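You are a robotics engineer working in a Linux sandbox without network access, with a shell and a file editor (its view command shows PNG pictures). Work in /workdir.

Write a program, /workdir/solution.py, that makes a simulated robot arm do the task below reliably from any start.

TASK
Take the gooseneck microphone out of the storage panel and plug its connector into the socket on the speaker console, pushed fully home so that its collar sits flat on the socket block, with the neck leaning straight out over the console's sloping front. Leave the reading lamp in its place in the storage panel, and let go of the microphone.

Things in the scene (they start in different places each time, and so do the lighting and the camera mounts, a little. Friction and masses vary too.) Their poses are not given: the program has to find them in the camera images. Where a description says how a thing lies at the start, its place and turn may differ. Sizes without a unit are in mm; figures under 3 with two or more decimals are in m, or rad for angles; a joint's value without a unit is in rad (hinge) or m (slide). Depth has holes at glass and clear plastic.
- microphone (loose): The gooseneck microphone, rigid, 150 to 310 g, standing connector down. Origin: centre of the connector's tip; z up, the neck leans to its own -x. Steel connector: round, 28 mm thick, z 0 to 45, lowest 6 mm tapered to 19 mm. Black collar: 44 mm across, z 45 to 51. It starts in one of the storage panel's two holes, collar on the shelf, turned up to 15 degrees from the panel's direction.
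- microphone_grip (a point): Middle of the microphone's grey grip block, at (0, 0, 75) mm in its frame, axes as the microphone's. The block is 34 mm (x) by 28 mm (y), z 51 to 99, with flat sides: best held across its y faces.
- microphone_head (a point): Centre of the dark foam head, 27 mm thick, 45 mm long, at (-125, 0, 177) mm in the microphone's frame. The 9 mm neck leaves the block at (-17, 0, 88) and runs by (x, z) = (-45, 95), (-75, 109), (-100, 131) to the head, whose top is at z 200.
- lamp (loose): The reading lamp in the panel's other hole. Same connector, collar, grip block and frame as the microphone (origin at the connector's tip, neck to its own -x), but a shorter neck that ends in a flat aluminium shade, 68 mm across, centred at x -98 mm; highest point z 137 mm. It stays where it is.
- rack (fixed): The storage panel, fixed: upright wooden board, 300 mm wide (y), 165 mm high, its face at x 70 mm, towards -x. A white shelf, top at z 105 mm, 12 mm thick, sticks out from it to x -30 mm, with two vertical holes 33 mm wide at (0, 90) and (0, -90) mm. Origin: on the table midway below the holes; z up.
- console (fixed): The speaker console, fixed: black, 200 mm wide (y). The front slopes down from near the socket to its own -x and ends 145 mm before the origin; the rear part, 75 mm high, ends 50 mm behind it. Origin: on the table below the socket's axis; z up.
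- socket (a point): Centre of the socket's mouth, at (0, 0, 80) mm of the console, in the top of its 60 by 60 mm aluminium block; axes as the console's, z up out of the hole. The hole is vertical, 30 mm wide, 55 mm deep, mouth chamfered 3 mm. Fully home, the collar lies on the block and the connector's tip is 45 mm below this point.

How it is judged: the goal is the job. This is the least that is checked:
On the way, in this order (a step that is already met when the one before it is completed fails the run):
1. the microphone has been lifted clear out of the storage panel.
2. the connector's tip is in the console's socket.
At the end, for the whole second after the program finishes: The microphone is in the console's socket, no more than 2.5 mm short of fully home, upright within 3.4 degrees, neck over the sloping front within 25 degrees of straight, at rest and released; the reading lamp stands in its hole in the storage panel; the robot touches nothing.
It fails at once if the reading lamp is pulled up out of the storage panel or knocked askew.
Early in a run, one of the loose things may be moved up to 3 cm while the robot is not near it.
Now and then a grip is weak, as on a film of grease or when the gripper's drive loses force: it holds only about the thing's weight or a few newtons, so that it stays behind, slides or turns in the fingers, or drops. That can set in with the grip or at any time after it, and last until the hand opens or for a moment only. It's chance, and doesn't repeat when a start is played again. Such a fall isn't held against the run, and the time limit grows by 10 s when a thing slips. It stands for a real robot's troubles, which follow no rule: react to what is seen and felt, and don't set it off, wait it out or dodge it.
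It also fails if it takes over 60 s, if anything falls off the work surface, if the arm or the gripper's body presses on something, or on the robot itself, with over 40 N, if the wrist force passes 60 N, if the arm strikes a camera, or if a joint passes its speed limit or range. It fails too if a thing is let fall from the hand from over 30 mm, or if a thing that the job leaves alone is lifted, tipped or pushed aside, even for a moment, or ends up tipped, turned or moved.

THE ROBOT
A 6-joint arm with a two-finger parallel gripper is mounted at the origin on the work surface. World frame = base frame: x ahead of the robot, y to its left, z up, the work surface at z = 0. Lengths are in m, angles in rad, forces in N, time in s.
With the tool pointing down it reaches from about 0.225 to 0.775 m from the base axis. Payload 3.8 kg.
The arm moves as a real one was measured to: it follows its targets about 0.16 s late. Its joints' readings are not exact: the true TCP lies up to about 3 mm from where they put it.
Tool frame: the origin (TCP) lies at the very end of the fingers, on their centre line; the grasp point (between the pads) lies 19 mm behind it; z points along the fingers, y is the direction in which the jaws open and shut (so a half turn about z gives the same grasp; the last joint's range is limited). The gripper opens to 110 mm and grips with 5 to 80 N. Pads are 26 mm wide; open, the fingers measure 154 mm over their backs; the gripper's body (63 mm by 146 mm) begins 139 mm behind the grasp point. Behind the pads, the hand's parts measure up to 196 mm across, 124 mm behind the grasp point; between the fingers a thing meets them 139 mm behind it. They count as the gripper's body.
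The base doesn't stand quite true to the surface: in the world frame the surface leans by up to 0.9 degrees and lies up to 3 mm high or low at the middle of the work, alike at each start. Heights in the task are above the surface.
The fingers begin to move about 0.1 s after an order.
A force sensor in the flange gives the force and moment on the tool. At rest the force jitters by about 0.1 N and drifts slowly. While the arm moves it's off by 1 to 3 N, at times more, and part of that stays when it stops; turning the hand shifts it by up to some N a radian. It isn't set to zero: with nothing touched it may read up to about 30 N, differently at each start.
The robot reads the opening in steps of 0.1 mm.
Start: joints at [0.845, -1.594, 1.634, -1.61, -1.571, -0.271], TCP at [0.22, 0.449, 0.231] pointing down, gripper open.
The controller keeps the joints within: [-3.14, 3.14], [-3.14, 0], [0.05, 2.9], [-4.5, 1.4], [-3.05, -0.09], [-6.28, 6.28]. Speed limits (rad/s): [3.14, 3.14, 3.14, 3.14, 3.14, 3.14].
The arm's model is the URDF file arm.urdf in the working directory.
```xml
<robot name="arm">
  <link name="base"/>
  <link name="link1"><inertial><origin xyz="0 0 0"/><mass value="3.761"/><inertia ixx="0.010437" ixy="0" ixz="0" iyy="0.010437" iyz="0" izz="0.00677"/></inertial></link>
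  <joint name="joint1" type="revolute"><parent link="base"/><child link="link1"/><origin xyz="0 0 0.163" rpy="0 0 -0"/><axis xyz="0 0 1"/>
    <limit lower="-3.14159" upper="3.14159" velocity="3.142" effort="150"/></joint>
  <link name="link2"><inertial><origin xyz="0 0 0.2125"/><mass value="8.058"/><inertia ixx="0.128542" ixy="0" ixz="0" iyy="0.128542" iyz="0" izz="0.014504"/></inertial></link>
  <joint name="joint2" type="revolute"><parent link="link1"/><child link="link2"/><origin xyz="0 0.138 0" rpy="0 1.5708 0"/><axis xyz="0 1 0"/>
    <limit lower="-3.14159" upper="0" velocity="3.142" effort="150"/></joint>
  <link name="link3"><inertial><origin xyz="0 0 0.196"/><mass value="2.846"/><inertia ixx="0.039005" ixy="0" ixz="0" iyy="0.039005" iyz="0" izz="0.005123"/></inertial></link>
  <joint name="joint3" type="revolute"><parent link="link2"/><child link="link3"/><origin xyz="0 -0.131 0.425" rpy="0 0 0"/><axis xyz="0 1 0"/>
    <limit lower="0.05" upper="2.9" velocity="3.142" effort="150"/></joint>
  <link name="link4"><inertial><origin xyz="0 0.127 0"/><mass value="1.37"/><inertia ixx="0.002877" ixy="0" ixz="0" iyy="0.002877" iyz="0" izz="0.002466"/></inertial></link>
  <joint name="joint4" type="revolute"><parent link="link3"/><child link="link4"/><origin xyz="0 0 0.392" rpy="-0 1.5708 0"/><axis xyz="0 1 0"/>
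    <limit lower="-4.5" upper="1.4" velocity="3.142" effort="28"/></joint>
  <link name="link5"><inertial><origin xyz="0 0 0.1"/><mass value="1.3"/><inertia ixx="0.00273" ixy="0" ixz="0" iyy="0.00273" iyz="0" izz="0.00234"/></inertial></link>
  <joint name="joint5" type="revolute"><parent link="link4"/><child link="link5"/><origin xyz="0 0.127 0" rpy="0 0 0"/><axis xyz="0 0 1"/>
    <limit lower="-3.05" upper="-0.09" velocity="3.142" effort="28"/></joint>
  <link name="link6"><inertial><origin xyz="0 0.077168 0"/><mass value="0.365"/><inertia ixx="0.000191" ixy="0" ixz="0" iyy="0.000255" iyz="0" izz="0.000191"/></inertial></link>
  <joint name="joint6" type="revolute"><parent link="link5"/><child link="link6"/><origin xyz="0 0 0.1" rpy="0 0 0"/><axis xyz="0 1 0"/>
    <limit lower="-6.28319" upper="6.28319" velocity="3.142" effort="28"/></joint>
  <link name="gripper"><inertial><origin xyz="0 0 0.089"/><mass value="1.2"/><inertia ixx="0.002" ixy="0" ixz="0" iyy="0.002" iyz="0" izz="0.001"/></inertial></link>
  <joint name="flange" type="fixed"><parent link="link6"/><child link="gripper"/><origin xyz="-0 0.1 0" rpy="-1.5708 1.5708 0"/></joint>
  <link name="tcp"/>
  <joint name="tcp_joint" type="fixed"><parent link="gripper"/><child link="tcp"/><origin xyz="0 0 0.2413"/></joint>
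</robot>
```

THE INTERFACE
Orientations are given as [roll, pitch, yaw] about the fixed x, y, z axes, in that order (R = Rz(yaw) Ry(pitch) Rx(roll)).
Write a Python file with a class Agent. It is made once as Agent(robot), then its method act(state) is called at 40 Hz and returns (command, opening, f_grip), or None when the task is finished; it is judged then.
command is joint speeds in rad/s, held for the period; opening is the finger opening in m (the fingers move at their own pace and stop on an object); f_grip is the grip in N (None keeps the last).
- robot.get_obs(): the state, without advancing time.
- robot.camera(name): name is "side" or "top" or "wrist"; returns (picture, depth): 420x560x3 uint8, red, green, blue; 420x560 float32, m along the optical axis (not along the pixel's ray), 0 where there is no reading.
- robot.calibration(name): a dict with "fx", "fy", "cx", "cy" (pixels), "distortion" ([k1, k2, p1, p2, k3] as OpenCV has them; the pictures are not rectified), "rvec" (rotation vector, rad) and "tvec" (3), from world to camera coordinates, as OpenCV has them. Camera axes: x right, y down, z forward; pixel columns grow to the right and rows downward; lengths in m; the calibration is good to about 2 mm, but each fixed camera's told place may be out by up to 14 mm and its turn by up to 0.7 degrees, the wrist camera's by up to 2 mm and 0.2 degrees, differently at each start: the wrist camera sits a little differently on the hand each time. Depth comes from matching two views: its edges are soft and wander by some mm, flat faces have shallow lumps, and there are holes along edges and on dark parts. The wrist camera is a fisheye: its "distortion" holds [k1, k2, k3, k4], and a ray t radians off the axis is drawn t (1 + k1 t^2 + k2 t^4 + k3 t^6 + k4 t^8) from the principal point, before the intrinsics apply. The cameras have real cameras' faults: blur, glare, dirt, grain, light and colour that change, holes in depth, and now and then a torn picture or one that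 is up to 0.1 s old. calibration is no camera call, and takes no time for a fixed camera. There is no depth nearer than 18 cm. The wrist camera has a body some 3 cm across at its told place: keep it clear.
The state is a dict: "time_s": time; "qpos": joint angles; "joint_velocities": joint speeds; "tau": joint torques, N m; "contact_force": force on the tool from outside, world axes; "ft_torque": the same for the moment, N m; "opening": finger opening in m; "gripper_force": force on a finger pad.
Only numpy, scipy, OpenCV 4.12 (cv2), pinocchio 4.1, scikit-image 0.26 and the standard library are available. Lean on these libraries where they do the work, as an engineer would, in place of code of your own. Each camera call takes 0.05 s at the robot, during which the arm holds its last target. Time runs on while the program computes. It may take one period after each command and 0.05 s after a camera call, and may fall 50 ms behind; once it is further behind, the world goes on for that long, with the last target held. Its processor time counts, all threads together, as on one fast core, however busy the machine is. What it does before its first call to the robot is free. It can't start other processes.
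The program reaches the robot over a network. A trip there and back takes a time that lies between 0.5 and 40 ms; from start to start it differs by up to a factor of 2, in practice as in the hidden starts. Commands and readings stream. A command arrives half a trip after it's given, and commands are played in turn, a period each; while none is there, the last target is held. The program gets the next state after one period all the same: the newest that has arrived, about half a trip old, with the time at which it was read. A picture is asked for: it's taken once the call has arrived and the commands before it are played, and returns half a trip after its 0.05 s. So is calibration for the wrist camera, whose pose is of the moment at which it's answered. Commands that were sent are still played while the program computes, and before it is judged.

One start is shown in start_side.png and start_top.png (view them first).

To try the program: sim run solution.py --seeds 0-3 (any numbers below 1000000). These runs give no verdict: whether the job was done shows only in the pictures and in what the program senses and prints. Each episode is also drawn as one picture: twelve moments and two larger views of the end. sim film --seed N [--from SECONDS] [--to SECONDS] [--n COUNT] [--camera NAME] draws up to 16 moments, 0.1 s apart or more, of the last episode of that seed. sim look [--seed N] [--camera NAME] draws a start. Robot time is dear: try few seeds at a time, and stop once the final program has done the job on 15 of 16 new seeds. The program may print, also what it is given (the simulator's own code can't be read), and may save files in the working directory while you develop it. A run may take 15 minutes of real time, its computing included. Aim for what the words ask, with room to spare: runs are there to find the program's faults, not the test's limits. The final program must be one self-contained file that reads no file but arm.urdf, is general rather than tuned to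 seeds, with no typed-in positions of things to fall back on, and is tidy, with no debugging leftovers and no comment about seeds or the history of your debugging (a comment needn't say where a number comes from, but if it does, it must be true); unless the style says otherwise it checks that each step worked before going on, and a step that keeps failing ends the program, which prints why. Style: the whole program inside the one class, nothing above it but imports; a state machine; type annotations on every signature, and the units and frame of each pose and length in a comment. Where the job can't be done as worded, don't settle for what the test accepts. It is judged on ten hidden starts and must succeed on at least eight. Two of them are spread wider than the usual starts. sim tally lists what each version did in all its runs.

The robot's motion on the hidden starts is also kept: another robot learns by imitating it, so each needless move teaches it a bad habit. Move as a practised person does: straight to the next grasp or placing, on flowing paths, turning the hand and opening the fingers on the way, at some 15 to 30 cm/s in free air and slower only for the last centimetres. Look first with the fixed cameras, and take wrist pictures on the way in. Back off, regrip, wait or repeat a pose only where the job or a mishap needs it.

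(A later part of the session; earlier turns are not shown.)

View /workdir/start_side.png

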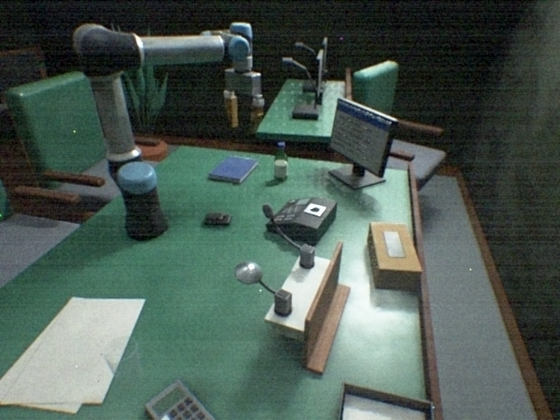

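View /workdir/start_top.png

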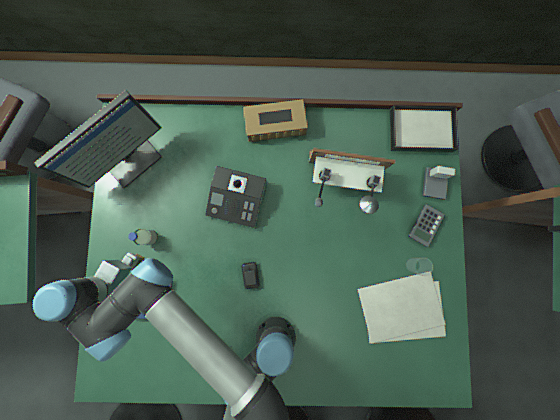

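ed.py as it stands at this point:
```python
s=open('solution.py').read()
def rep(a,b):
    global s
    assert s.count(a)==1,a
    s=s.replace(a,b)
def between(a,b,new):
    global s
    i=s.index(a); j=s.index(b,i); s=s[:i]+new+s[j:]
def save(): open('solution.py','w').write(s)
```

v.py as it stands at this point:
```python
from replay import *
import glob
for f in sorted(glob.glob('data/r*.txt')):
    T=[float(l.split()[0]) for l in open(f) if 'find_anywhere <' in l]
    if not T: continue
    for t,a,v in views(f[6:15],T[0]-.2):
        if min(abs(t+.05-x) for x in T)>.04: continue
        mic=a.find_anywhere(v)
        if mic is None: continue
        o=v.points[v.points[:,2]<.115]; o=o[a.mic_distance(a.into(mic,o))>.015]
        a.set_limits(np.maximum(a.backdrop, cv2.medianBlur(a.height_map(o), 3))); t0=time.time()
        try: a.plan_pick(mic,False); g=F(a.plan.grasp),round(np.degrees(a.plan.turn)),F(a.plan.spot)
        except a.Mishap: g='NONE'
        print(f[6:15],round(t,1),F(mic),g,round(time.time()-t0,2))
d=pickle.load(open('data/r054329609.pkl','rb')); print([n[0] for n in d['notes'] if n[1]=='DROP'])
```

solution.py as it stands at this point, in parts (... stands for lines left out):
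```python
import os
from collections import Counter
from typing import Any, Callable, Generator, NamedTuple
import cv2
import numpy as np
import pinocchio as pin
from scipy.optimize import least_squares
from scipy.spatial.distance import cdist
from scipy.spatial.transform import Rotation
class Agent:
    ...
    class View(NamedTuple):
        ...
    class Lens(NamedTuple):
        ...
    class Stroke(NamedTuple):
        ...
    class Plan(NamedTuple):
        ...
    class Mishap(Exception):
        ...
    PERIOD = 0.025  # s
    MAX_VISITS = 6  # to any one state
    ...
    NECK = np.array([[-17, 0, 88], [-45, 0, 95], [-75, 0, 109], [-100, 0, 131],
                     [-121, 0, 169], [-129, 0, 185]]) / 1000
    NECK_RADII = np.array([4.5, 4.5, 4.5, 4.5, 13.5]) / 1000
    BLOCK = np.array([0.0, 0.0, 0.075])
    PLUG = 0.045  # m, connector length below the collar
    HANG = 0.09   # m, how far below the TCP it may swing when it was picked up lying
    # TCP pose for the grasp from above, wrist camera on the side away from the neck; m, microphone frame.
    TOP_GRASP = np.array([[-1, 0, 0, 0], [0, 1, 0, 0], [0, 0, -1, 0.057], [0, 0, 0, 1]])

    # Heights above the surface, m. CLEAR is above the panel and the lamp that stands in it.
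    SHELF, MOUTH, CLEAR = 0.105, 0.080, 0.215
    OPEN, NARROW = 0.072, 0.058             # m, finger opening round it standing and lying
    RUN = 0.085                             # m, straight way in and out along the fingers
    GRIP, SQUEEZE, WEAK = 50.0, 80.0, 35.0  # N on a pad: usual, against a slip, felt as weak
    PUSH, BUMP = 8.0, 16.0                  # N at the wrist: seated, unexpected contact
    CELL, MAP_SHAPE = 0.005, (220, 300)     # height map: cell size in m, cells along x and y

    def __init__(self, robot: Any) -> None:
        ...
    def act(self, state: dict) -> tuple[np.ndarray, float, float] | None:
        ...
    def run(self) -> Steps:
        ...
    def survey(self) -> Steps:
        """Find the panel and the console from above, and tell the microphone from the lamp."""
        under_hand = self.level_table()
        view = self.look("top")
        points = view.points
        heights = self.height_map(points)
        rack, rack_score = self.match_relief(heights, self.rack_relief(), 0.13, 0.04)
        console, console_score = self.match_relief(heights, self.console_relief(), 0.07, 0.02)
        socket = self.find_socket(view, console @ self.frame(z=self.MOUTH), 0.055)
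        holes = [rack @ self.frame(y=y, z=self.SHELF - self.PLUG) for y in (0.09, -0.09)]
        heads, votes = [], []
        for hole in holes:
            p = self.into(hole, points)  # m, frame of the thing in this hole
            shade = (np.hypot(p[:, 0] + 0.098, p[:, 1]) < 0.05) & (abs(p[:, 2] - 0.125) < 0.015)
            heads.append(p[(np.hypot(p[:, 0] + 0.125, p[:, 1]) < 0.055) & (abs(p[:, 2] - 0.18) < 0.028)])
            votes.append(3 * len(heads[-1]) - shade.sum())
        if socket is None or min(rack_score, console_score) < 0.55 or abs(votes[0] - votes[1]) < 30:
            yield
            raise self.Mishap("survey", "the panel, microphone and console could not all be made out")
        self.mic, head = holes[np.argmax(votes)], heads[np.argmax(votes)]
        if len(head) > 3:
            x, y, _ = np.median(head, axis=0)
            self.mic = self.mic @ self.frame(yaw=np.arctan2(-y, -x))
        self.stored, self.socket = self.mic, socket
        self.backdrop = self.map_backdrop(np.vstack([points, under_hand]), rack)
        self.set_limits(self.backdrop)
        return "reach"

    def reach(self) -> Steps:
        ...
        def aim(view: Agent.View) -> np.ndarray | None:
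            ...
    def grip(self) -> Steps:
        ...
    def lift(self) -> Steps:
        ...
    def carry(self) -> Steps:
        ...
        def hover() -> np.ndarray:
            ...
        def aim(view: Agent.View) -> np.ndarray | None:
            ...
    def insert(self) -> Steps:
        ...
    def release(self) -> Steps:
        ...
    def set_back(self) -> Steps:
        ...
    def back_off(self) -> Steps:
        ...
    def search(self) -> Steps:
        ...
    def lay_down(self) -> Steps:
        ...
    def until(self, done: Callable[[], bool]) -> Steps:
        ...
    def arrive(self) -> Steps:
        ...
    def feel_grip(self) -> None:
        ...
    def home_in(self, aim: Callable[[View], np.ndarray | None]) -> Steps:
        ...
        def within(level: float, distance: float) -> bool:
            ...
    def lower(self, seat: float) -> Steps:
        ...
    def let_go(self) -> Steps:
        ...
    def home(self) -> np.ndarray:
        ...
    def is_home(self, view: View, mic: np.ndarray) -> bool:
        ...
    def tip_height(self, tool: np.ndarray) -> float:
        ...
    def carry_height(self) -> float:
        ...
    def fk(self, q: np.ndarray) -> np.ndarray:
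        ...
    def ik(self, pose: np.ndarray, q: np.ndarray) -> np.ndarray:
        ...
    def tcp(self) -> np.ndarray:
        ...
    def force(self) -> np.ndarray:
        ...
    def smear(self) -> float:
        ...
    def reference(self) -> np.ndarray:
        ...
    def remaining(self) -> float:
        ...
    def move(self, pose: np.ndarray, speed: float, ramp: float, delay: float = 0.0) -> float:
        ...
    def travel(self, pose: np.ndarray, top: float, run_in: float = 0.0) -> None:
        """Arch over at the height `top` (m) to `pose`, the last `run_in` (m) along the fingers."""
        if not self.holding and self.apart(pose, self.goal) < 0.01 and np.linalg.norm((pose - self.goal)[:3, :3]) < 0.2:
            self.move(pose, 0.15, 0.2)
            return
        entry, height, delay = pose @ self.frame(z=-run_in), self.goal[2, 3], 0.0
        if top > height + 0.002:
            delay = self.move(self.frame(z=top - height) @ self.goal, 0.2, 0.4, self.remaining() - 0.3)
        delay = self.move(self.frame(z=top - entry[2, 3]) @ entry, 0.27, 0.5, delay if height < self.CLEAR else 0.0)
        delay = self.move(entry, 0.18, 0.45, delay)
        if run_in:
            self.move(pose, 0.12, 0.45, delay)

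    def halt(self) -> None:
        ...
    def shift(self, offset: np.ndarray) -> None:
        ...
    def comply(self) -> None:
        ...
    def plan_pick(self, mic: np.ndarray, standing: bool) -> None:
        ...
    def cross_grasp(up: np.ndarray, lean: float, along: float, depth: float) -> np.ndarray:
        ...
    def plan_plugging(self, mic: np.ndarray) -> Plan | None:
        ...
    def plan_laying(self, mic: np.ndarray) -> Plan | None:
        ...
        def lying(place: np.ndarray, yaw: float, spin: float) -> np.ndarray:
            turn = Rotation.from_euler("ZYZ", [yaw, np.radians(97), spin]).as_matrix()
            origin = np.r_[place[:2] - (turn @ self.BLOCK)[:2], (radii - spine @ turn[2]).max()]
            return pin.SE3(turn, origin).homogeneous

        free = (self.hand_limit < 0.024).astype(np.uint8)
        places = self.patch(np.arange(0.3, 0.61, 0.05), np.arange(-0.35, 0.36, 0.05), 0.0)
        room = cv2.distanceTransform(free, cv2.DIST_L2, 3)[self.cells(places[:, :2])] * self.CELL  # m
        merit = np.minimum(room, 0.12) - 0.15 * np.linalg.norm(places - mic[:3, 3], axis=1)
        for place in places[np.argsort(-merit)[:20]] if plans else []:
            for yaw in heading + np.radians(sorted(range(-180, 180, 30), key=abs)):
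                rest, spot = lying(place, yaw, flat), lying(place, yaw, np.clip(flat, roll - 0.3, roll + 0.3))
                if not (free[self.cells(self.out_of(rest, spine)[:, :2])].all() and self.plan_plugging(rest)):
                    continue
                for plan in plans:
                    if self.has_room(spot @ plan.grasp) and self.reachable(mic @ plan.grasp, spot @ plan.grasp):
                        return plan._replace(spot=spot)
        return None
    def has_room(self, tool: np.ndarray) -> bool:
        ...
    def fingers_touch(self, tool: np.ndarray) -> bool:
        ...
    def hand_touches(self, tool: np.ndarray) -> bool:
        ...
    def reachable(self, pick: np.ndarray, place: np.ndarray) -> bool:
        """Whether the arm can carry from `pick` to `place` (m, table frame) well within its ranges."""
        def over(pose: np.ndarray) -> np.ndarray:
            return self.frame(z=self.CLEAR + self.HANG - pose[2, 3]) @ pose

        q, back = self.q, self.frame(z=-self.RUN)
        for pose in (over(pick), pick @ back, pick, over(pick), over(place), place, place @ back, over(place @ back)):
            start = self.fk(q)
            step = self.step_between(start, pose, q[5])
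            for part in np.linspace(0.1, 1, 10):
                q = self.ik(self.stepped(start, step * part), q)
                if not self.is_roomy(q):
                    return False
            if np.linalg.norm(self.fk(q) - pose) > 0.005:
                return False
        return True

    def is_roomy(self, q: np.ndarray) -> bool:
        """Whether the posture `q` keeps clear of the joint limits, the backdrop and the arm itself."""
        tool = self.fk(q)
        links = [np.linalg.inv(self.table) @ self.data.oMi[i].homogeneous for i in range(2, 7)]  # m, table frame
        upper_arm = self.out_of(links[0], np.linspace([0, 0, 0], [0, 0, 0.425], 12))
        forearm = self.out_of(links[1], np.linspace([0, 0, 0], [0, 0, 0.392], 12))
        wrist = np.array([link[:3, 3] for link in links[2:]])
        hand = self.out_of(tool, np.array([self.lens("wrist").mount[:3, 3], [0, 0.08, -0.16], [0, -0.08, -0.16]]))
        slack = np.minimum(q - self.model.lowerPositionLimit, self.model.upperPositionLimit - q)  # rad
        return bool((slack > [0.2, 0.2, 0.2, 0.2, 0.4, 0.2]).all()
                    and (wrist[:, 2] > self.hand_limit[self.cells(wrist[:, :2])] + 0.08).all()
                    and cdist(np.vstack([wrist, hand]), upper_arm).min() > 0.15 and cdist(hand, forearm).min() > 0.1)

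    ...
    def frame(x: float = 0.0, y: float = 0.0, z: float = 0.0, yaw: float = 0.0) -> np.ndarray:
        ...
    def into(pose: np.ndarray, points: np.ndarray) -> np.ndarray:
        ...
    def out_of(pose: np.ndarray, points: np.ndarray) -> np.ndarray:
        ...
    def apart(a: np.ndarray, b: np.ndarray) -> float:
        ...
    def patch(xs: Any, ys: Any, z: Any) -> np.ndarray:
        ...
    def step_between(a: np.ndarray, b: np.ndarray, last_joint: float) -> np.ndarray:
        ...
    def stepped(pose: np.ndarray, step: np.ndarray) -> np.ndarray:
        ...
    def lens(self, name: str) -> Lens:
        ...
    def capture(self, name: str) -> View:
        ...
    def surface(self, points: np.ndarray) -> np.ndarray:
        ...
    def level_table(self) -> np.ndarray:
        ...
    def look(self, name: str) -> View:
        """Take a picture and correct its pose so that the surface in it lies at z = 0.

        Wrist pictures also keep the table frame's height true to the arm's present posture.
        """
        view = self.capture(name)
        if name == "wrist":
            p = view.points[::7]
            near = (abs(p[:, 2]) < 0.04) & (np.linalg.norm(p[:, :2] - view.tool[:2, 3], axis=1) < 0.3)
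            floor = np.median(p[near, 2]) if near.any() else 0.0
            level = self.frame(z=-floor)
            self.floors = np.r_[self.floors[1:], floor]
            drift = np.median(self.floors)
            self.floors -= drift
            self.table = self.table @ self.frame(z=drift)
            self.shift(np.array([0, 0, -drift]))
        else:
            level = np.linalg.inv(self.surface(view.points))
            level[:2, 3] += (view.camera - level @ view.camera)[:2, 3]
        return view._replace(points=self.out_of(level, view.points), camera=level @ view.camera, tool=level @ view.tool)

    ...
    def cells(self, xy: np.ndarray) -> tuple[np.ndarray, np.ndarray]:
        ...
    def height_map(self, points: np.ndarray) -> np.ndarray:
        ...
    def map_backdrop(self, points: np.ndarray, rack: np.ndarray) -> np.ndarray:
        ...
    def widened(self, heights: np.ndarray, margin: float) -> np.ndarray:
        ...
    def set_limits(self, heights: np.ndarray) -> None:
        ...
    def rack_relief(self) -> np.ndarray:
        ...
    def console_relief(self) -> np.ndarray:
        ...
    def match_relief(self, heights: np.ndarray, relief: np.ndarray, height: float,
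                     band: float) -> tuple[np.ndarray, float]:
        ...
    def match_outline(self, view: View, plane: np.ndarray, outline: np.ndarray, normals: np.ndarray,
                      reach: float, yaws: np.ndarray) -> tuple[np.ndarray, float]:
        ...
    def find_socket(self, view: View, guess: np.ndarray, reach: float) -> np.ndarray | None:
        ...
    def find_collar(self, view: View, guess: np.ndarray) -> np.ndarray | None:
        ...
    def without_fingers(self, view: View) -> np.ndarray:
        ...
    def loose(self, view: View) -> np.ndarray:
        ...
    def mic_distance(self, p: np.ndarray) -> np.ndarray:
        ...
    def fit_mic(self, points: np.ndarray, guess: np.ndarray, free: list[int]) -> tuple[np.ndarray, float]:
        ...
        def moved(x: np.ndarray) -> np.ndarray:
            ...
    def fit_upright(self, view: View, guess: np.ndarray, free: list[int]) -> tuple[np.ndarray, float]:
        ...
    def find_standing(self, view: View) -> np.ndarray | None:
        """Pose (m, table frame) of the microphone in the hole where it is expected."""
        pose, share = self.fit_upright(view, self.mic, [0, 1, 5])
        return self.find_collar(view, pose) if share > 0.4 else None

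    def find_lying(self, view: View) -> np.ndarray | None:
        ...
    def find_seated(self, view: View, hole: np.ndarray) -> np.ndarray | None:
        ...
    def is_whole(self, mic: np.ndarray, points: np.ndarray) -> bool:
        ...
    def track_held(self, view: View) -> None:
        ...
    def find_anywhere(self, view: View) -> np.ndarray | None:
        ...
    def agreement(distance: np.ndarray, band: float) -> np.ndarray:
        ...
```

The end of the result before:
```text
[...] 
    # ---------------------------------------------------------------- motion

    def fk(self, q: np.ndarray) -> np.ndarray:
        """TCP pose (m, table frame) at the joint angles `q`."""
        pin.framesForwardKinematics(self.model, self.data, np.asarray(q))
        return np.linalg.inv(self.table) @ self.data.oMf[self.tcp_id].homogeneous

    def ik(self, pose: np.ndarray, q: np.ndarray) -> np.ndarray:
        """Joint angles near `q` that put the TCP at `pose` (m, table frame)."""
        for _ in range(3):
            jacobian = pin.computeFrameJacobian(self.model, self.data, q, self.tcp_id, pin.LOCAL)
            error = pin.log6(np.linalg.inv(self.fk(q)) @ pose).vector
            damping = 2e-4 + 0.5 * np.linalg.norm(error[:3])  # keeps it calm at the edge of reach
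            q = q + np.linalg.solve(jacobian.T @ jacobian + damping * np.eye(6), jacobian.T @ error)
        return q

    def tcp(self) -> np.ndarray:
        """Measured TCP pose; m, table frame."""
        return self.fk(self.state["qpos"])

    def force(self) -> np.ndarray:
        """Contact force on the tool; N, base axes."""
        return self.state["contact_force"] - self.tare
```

```bash
cd /workdir; python3 - <<'E'
from ed import *
rep("""        socket = self.find_socket(view, console @ self.frame(z=self.MOUTH), 0.055)
""","")
rep("if socket is None or min(","if min(")
rep("""        self.stored, self.socket = self.mic, socket
""","""        self.stored, self.socket = self.mic, console @ self.frame(z=self.MOUTH)
        socket = self.find_socket(view, self.socket, 0.055)
        if socket is not None:
            self.socket = socket
""")
rep("""        return self.find_collar(view, pose) if share > 0.4 else None
""","""        collar = self.find_collar(view, pose) if share > 0.4 else None
        return pose if collar is None and share > 0.75 else collar
""")
rep("""                if not (free[self.cells(self.out_of(rest, spine)[:, :2])].all() and self.plan_plugging(rest)):
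                    continue
                for plan in plans:
                    if self.has_room(spot @ plan.grasp) and self.reachable(mic @ plan.grasp, spot @ plan.grasp):
                        return plan._replace(spot=spot)
""","""                if not free[self.cells(self.out_of(rest, spine)[:, :2])].all():
                    continue
                plan = next((plan for plan in plans if self.has_room(spot @ plan.grasp)
                             and self.reachable(mic @ plan.grasp, spot @ plan.grasp)), None)
                if plan and self.plan_plugging(rest):
                    return plan._replace(spot=spot)
""")
rep("""        if not self.holding and self.apart(pose, self.goal) < 0.01 and np.linalg.norm((pose - self.goal)[:3, :3]) < 0.2:
""","""        in_line = self.apart(pose, self.goal) < 0.01 and np.linalg.norm((pose - self.goal)[:3, :3]) < 0.2
        if in_line and not self.holding:
""")
rep("""        delay = self.move(self.frame(z=top - entry[2, 3]) @ entry, 0.27, 0.5, delay if height < self.CLEAR else 0.0)
""","""        over = self.frame(z=top - entry[2, 3]) @ entry
        delay = self.move(over, 0.27, 0.5, delay if height < self.CLEAR else 0.0)
""")
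rep("""        for pose in (over(pick), pick @ back, pick, over(pick), over(place), place, place @ back, over(place @ back)):""",
"""        for pose in (over(pick), pick @ back, pick, over(pick),
                     over(place), place, place @ back, over(place @ back)):""")
rep("""min() > 0.15 and cdist(hand""","""min() > 0.15
                    and cdist(hand""")
rep("""view.points), camera=level @ view.camera, tool""","""view.points),
                             camera=level @ view.camera, tool""")
rep("""# m, finger opening round it standing and lying""","""# m, opening round a standing and a lying microphone""")
save()
E
sed -n 472,800p solution.py; python3 surv.py | head -3; python3 v.py | grep -c NONE
```

```text

    def smear(self) -> float:
        """Level distance (m) by which a picture 0.1 s old would misplace the goal."""
        past = self.fk(self.state["qpos"] - 0.1 * self.state["joint_velocities"])
        return self.apart(self.tcp() @ np.linalg.inv(past) @ self.goal, self.goal)

    def reference(self) -> np.ndarray:
        """Commanded TCP pose (m, table frame): the overlapping strokes, summed."""
        pose = self.base
        for start, span, ramp, step in self.strokes:
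            t = self.clock - start - np.array([0.0, span])
            u = np.clip(t, 0, ramp)
            ramped = (u - ramp / np.pi * np.sin(np.pi * u / ramp)) / 2 + np.maximum(t - ramp, 0)
            pose = self.stepped(pose, step * (ramped[0] - ramped[1]) / span)
        return pose

    def remaining(self) -> float:
        """Time (s) until the last stroke ends."""
        return max([s.start + s.span + s.ramp - self.clock for s in self.strokes] + [0.0])

    def move(self, pose: np.ndarray, speed: float, ramp: float, delay: float = 0.0) -> float:
        """Add a stroke from the goal to `pose` (m, table frame) at `speed` (m/s) after `delay` (s).

        Returns the time (s) until it slows down, when a following stroke blends in smoothly.
        """
        if not self.remaining():
            self.base, self.strokes = self.goal, []
        step, delay = self.step_between(self.goal, pose, self.q[5]), max(delay, 0.0)
        span = max(np.linalg.norm(step[:3]) / speed, np.linalg.norm(step[3:]) / 1.2, ramp)
        self.strokes.append(self.Stroke(self.clock + delay, span, ramp, step))
        self.goal = pose
        return delay + span

    def travel(self, pose: np.ndarray, top: float, run_in: float = 0.0) -> None:
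        """Arch over at the height `top` (m) to `pose`, the last `run_in` (m) along the fingers."""
        in_line = self.apart(pose, self.goal) < 0.01 and np.linalg.norm((pose - self.goal)[:3, :3]) < 0.2
        if in_line and not self.holding:
            self.move(pose, 0.15, 0.2)
            return
        entry, height, delay = pose @ self.frame(z=-run_in), self.goal[2, 3], 0.0
        if top > height + 0.002:
            delay = self.move(self.frame(z=top - height) @ self.goal, 0.2, 0.4, self.remaining() - 0.3)
        over = self.frame(z=top - entry[2, 3]) @ entry
        delay = self.move(over, 0.27, 0.5, delay if height < self.CLEAR else 0.0)
        delay = self.move(entry, 0.18, 0.45, delay)
        if run_in:
            self.move(pose, 0.12, 0.45, delay)

    def halt(self) -> None:
        """Drop the rest of the planned motion."""
        self.base = self.goal = self.reference()
        self.strokes = []

    def shift(self, offset: np.ndarray) -> None:
        """Displace the commanded motion by `offset`; m, table frame."""
        self.base, self.goal = self.frame(*offset) @ self.base, self.frame(*offset) @ self.goal

    def comply(self) -> None:
        """Give way to a sideways force for one period."""
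        side = self.force() * [1, 1, 0]
        size = np.linalg.norm(side)
        if size > 3.0:
            self.shift(side / size * min(0.0007 * (size - 3.0), 0.01) * self.PERIOD)

    # ---------------------------------------------------------------- grasping a fallen microphone

    def plan_pick(self, mic: np.ndarray, standing: bool) -> None:
        """Plan how to take the microphone from the pose `mic` (m, table frame)."""
        self.mic, self.standing = mic, standing
        plan = self.Plan(self.TOP_GRASP, 0.028) if standing else self.plan_plugging(mic) or self.plan_laying(mic)
        if plan is None:
            raise self.Mishap("stop", "the fallen microphone lies where the hand cannot take it")
        self.plan = plan

    @staticmethod
    def cross_grasp(up: np.ndarray, lean: float, along: float, depth: float) -> np.ndarray:
        """TCP pose (m, microphone frame) for a grasp across the connector's axis.

        The hand comes from the direction `up`, leaning by `lean` (rad) towards the head. The
        fingertips end `along` (m) from the tip and `depth` (m) past the axis.
        """
        axis = np.array([0.0, 0.0, 1.0])
        x, z = axis * np.cos(lean) - up * np.sin(lean), -up * np.cos(lean) - axis * np.sin(lean)
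        return pin.SE3(np.c_[x, np.cross(z, x), z], axis * along - up * depth).homogeneous

    def plan_plugging(self, mic: np.ndarray) -> Plan | None:
        """A grasp of the microphone at `mic` (m, table frame) with which it can be plugged in.

        On its side, the block is taken across its x faces between the collar and the neck; on its
        back, across its y faces astride the neck. The hand leans towards the head so that it still
        points downwards over the socket. If it has no room there with the neck straight, the
        microphone is plugged in turned and straightened afterwards.
        """
        up = np.array([0.0, np.sign(mic[2, 1]), 0.0])
        plans = [self.Plan(self.TOP_GRASP, 0.028)]
        plans += [self.Plan(self.cross_grasp(up, lean, 0.066, 0.003), 0.034) for lean in np.radians([32, 24, 15])]
        plans += [self.Plan(self.cross_grasp(np.array([-1.0, 0, 0]), np.radians(18), 0.069, 0.007), 0.028)]
        plans = [plan for plan in plans if self.has_room(mic @ plan.grasp)]
        for turn in np.radians(sorted(range(-180, 180, 20), key=abs)):
            for plan in plans:
                place = self.home() @ self.frame(yaw=turn) @ plan.grasp
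                if not self.hand_touches(place) and self.reachable(mic @ plan.grasp, place):
                    return plan._replace(turn=float(turn))
        return None

    def plan_laying(self, mic: np.ndarray) -> Plan | None:
        """Any grasp of the microphone at `mic` (m, table frame), and a clear spot to lay it on."""
        up = mic[2, :3] * [1, 1, 0] / np.hypot(*mic[2, :2])
        face = np.array([0.0, np.sign(up[1]), 0.0])
        plans = [self.Plan(self.cross_grasp(face, lean, 0.067, 0.006), 0.034) for lean in np.radians([-7, 12])]
        plans += [self.Plan(self.frame(yaw=about) @ self.cross_grasp(up, lean, 0.022, 0.007), 0.028)
                  for about in np.radians([0, 15, -15]) for lean in np.radians([-7, 15, -30])]
        plans += [plan._replace(grasp=plan.grasp @ self.frame(yaw=np.pi)) for plan in plans]
        plans = [plan for plan in plans
                 if self.has_room(mic @ plan.grasp) and self.reachable(mic @ plan.grasp, mic @ plan.grasp)]
        heading, _, roll = Rotation.from_matrix(mic[:3, :3]).as_euler("ZYZ")
        flat = np.clip(np.round(roll / (np.pi / 2)), -1, 1) * np.pi / 2  # on a side or on its back
        spine = np.vstack([np.linspace([0, 0, 0.006], self.BLOCK, 6), self.NECK])  # m, microphone frame
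        radii = np.r_[0.014, 0.014, 0.014, 0.022, 0.018, 0.016, self.NECK_RADII, self.NECK_RADII[-1]]

        def lying(place: np.ndarray, yaw: float, spin: float) -> np.ndarray:
            turn = Rotation.from_euler("ZYZ", [yaw, np.radians(97), spin]).as_matrix()
            origin = np.r_[place[:2] - (turn @ self.BLOCK)[:2], (radii - spine @ turn[2]).max()]
            return pin.SE3(turn, origin).homogeneous

        free = (self.hand_limit < 0.024).astype(np.uint8)
        places = self.patch(np.arange(0.3, 0.61, 0.05), np.arange(-0.35, 0.36, 0.05), 0.0)
        room = cv2.distanceTransform(free, cv2.DIST_L2, 3)[self.cells(places[:, :2])] * self.CELL  # m
        merit = np.minimum(room, 0.12) - 0.15 * np.linalg.norm(places - mic[:3, 3], axis=1)
        for place in places[np.argsort(-merit)[:20]] if plans else []:
            for yaw in heading + np.radians(sorted(range(-180, 180, 30), key=abs)):
                rest, spot = lying(place, yaw, flat), lying(place, yaw, np.clip(flat, roll - 0.3, roll + 0.3))
                if not free[self.cells(self.out_of(rest, spine)[:, :2])].all():
                    continue
                plan = next((plan for plan in plans if self.has_room(spot @ plan.grasp)
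                             and self.reachable(mic @ plan.grasp, spot @ plan.grasp)), None)
                if plan and self.plan_plugging(rest):
                    return plan._replace(spot=spot)
        return None

    def has_room(self, tool: np.ndarray) -> bool:
        """Whether the hand can come down to grasp at `tool`; m, table frame."""
        return tool[2, 2] < -0.55 and not self.fingers_touch(tool) and not self.hand_touches(tool)

    def fingers_touch(self, tool: np.ndarray) -> bool:
        """Whether the open fingers would cut into the backdrop with the TCP at `tool` (m, table frame)."""
        fingers = np.vstack(  # m, tool frame
            [self.patch([-0.013, 0.013], np.array([-1, 1]) * (self.NARROW / 2 + 0.005 - 0.15 * z), z)
             for z in np.linspace(-0.12, 0, 13)])
        p = self.out_of(tool, fingers)
        return bool((p[:, 2] < self.finger_limit[self.cells(p[:, :2])]).any())

    def hand_touches(self, tool: np.ndarray) -> bool:
        """Whether body, wrist or camera come near the backdrop at `tool` (m, table frame) or on the run in."""
        span = np.linspace
        hand = np.vstack(  # m, tool frame
            [self.patch([-0.035, 0, 0.035], span(-0.1, 0.1, 9), z) for z in span(-0.32, -0.14, 8)]
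            + [self.patch(span(-0.07, 0.07, 6), span(-0.07, 0.07, 6), z) for z in span(-0.48, -0.28, 8)]
            + [self.patch([-0.1, -0.068], [-0.033, 0.0], z) for z in span(-0.325, -0.205, 6)])
        p = self.out_of(tool, hand)
        return bool((p[:, 2] < self.hand_limit[self.cells(p[:, :2])]).any())

    def reachable(self, pick: np.ndarray, place: np.ndarray) -> bool:
        """Whether the arm can carry from `pick` to `place` (m, table frame) well within its ranges."""
        def over(pose: np.ndarray) -> np.ndarray:
            return self.frame(z=self.CLEAR + self.HANG - pose[2, 3]) @ pose

        q, back = self.q, self.frame(z=-self.RUN)
        for pose in (over(pick), pick @ back, pick, over(pick),
                     over(place), place, place @ back, over(place @ back)):
            start = self.fk(q)
            step = self.step_between(start, pose, q[5])
            for part in np.linspace(0.1, 1, 10):
                q = self.ik(self.stepped(start, step * part), q)
                if not self.is_roomy(q):
                    return False
            if np.linalg.norm(self.fk(q) - pose) > 0.005:
                return False
        return True

    def is_roomy(self, q: np.ndarray) -> bool:
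        """Whether the posture `q` keeps clear of the joint limits, the backdrop and the arm itself."""
        tool = self.fk(q)
        links = [np.linalg.inv(self.table) @ self.data.oMi[i].homogeneous for i in range(2, 7)]  # m, table frame
        upper_arm = self.out_of(links[0], np.linspace([0, 0, 0], [0, 0, 0.425], 12))
        forearm = self.out_of(links[1], np.linspace([0, 0, 0], [0, 0, 0.392], 12))
        wrist = np.array([link[:3, 3] for link in links[2:]])
        hand = self.out_of(tool, np.array([self.lens("wrist").mount[:3, 3], [0, 0.08, -0.16], [0, -0.08, -0.16]]))
        slack = np.minimum(q - self.model.lowerPositionLimit, self.model.upperPositionLimit - q)  # rad
        return bool((slack > [0.2, 0.2, 0.2, 0.2, 0.4, 0.2]).all()
                    and (wrist[:, 2] > self.hand_limit[self.cells(wrist[:, :2])] + 0.08).all()
                    and cdist(np.vstack([wrist, hand]), upper_arm).min() > 0.15
                    and cdist(hand, forearm).min() > 0.1)

    # ---------------------------------------------------------------- geometry

    @staticmethod
    def frame(x: float = 0.0, y: float = 0.0, z: float = 0.0, yaw: float = 0.0) -> np.ndarray:
        """Pose from a position (m) and a turn about z (rad)."""
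        return pin.SE3(pin.rpy.rpyToMatrix(0.0, 0.0, float(yaw)), np.array([x, y, z], float)).homogeneous

    @staticmethod
    def into(pose: np.ndarray, points: np.ndarray) -> np.ndarray:
        """Points (m) from the frame that `pose` is given in to the frame of `pose`."""
        return (points - pose[:3, 3]) @ pose[:3, :3]

    @staticmethod
    def out_of(pose: np.ndarray, points: np.ndarray) -> np.ndarray:
        """Points (m) from the frame of `pose` to the frame that `pose` is given in."""
        return points @ pose[:3, :3].T + pose[:3, 3]

    @staticmethod
    def apart(a: np.ndarray, b: np.ndarray) -> float:
        """Level distance (m) between two poses."""
        return float(np.linalg.norm((a - b)[:2, 3]))

    @staticmethod
    def patch(xs: Any, ys: Any, z: Any) -> np.ndarray:
        """Nx3 grid of points over `xs` and `ys` at the height `z`; m."""
        x, y = np.meshgrid(xs, ys)
        return np.c_[x.ravel(), y.ravel(), np.broadcast_to(z, x.shape).ravel()]

    @staticmethod
    def step_between(a: np.ndarray, b: np.ndarray, last_joint: float) -> np.ndarray:
        """A stroke's step from pose `a` to `b`, twisting the way that keeps `last_joint` in range."""
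        swing = pin.Quaternion.FromTwoVectors(a[:3, 2].copy(), b[:3, 2].copy()).matrix()
        rest = (swing @ a[:3, :3]).T @ b[:3, :3]
        twist = np.arctan2(rest[1, 0], rest[0, 0])
        if abs(last_joint + twist) > 4.8 and abs(twist) > 1.0 and twist * last_joint > 0:
            twist -= np.sign(twist) * 2 * np.pi
        return np.r_[(b - a)[:3, 3], pin.log3(swing), twist]

    @staticmethod
    def stepped(pose: np.ndarray, step: np.ndarray) -> np.ndarray:
        """`pose` after a stroke's step."""
        turn = pin.exp3(step[3:6]) @ pose[:3, :3] @ pin.exp3(np.array([0, 0, step[6]]))
        return pin.SE3(turn, pose[:3, 3] + step[:3]).homogeneous

    # ---------------------------------------------------------------- cameras

    def lens(self, name: str) -> Lens:
        """A camera's calibration, read once while the arm is at rest."""
        if name not in self.lenses:
            told = self.robot.calibration(name)
            matrix = np.array([[told["fx"], 0, told["cx"]], [0, told["fy"], told["cy"]], [0, 0, 1]])
            distortion = np.array(told["distortion"], float)
            mount = pin.SE3(pin.exp3(np.array(told["rvec"])), np.array(told["tvec"])).inverse().homogeneous
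            if name == "wrist":
                mount = np.linalg.inv(self.table @ self.tcp()) @ mount
            pixels = np.mgrid[:420, :560][::-1].reshape(2, -1).T[:, None].astype(np.float32)
            undistort = cv2.fisheye.undistortPoints if name == "wrist" else cv2.undistortPoints
            rays = undistort(pixels, matrix, distortion)[:, 0]
            self.lenses[name] = self.Lens(matrix, distortion, np.c_[rays, np.ones(len(rays))], mount)
        return self.lenses[name]

    def capture(self, name: str) -> View:
        """Take a picture and place it by the camera's told pose."""
        lens, tool = self.lens(name), self.tcp()
        picture, depth = self.robot.camera(name)
        self.state = self.robot.get_obs()
        camera = (tool if name == "wrist" else np.linalg.inv(self.table)) @ lens.mount
        depth = depth.ravel()
        seen = (depth > 0) & (np.maximum(abs(lens.rays[:, 0]), abs(lens.rays[:, 1])) < 1.4)
        points = self.out_of(camera, lens.rays[seen] * depth[seen, None])
        return self.View(name, cv2.cvtColor(picture, cv2.COLOR_RGB2GRAY), points, camera, tool)

    def surface(self, points: np.ndarray) -> np.ndarray:
        """Pose of the work surface in the frame of `points` (m), in which it is nearly z = 0."""
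        p = points[::7]
        p = p[(abs(p[:, 2]) < 0.04) & (abs(p[:, 0] - 0.4) < 0.35) & (abs(p[:, 1]) < 0.55)]
        terms = np.c_[p[:, :2], np.ones(len(p))]
        plane = np.array([0, 0, np.median(p[:, 2])])
        for band in (0.02, 0.008, 0.004, 0.004):
            near = abs(p[:, 2] - terms @ plane) < band
            plane = np.linalg.lstsq(terms[near], p[near, 2], rcond=None)[0]
        return pin.SE3(pin.exp3(np.array([plane[1], -plane[0], 0])), np.array([0, 0, plane[2]])).homogeneous

    def level_table(self) -> np.ndarray:
        """Set the table frame from a wrist picture taken at rest.

        Returns that picture's points (m, table frame) under the hand, where the arm hides the
        surface from the top camera.
        """
        points = self.capture("wrist").points
        surface = self.surface(points)
        self.table = self.table @ surface
        self.base = self.goal = self.fk(self.q)
        points = self.into(surface, points)
        return points[np.linalg.norm(points[:, :2] - self.goal[:2, 3], axis=1) < 0.2]

    def look(self, name: str) -> View:
        """Take a picture and correct its pose so that the surface in it lies at z = 0.

        Wrist pictures also keep the table frame's height true to the arm's present posture.
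        """
        view = self.capture(name)
        if name == "wrist":
            p = view.points[::7]
            near = (abs(p[:, 2]) < 0.04) & (np.linalg.norm(p[:, :2] - view.tool[:2, 3], axis=1) < 0.3)
            floor = np.median(p[near, 2]) if near.any() else 0.0
            level = self.frame(z=-floor)
            self.floors = np.r_[self.floors[1:], floor]
            drift = np.median(self.floors)
            self.floors -= drift
            self.table = self.table @ self.frame(z=drift)
            self.shift(np.array([0, 0, -drift]))
        else:
            level = np.linalg.inv(self.surface(view.points))
            level[:2, 3] += (view.camera - level @ view.camera)[:2, 3]
        return view._replace(points=self.out_of(level, view.points),
                             camera=level @ view.camera, tool=level @ view.tool)

    # ---------------------------------------------------------------- height maps

    def cells(self, xy: np.ndarray) -> tuple[np.ndarray, np.ndarray]:
        """Height map indices of places `xy`; m, table frame."""
        ij = np.rint((xy - self.map_origin) / self.CELL).astype(int)
        return ij[..., 0].clip(0, self.MAP_SHAPE[0] - 1), ij[..., 1].clip(0, self.MAP_SHAPE[1] - 1)

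    def height_map(self, points: np.ndarray) -> np.ndarray:
        """Greatest height (m) in each cell, -1 where nothing was seen."""
        heights = np.full(self.MAP_SHAPE, -1.0, np.float32)
        np.maximum.at(heights, self.cells(points[:, :2]), points[:, 2].astype(np.float32))
        return heights

    def map_backdrop(self, points: np.ndarray, rack: np.ndarray) -> np.ndarray:
        """Heights (m) of everything but the microphone and the arm."""
        p = self.into(self.mic, points)
        mic = (abs(p[:, 0] + 0.075) < 0.11) & (abs(p[:, 1]) < 0.04)
054329609 [0.8, 0.88, 0.56] 0.16 relief->outline [-0.6  4.5] mic [ 6.7 -1. ]   0.1]> sock [0. 0.] reg [-6.7  1. ] .  0.]>
101514673 [0.8, 0.87, 0.52] 0.14 relief->outline [-0.8 -4.7] mic [ 9.5 13.1]  -4.3]> sock [5.5 6.3] reg [-4.  -6.7] .  0.]>
236447745 [0.8, 0.88, 0.56] 0.13 relief->outline [-0.6  4.5] mic [ 6.7 -0.7]  -0.2]> sock [ 6.1 -7.8] reg [-0.6 -7.1] .  0.]>
1
```

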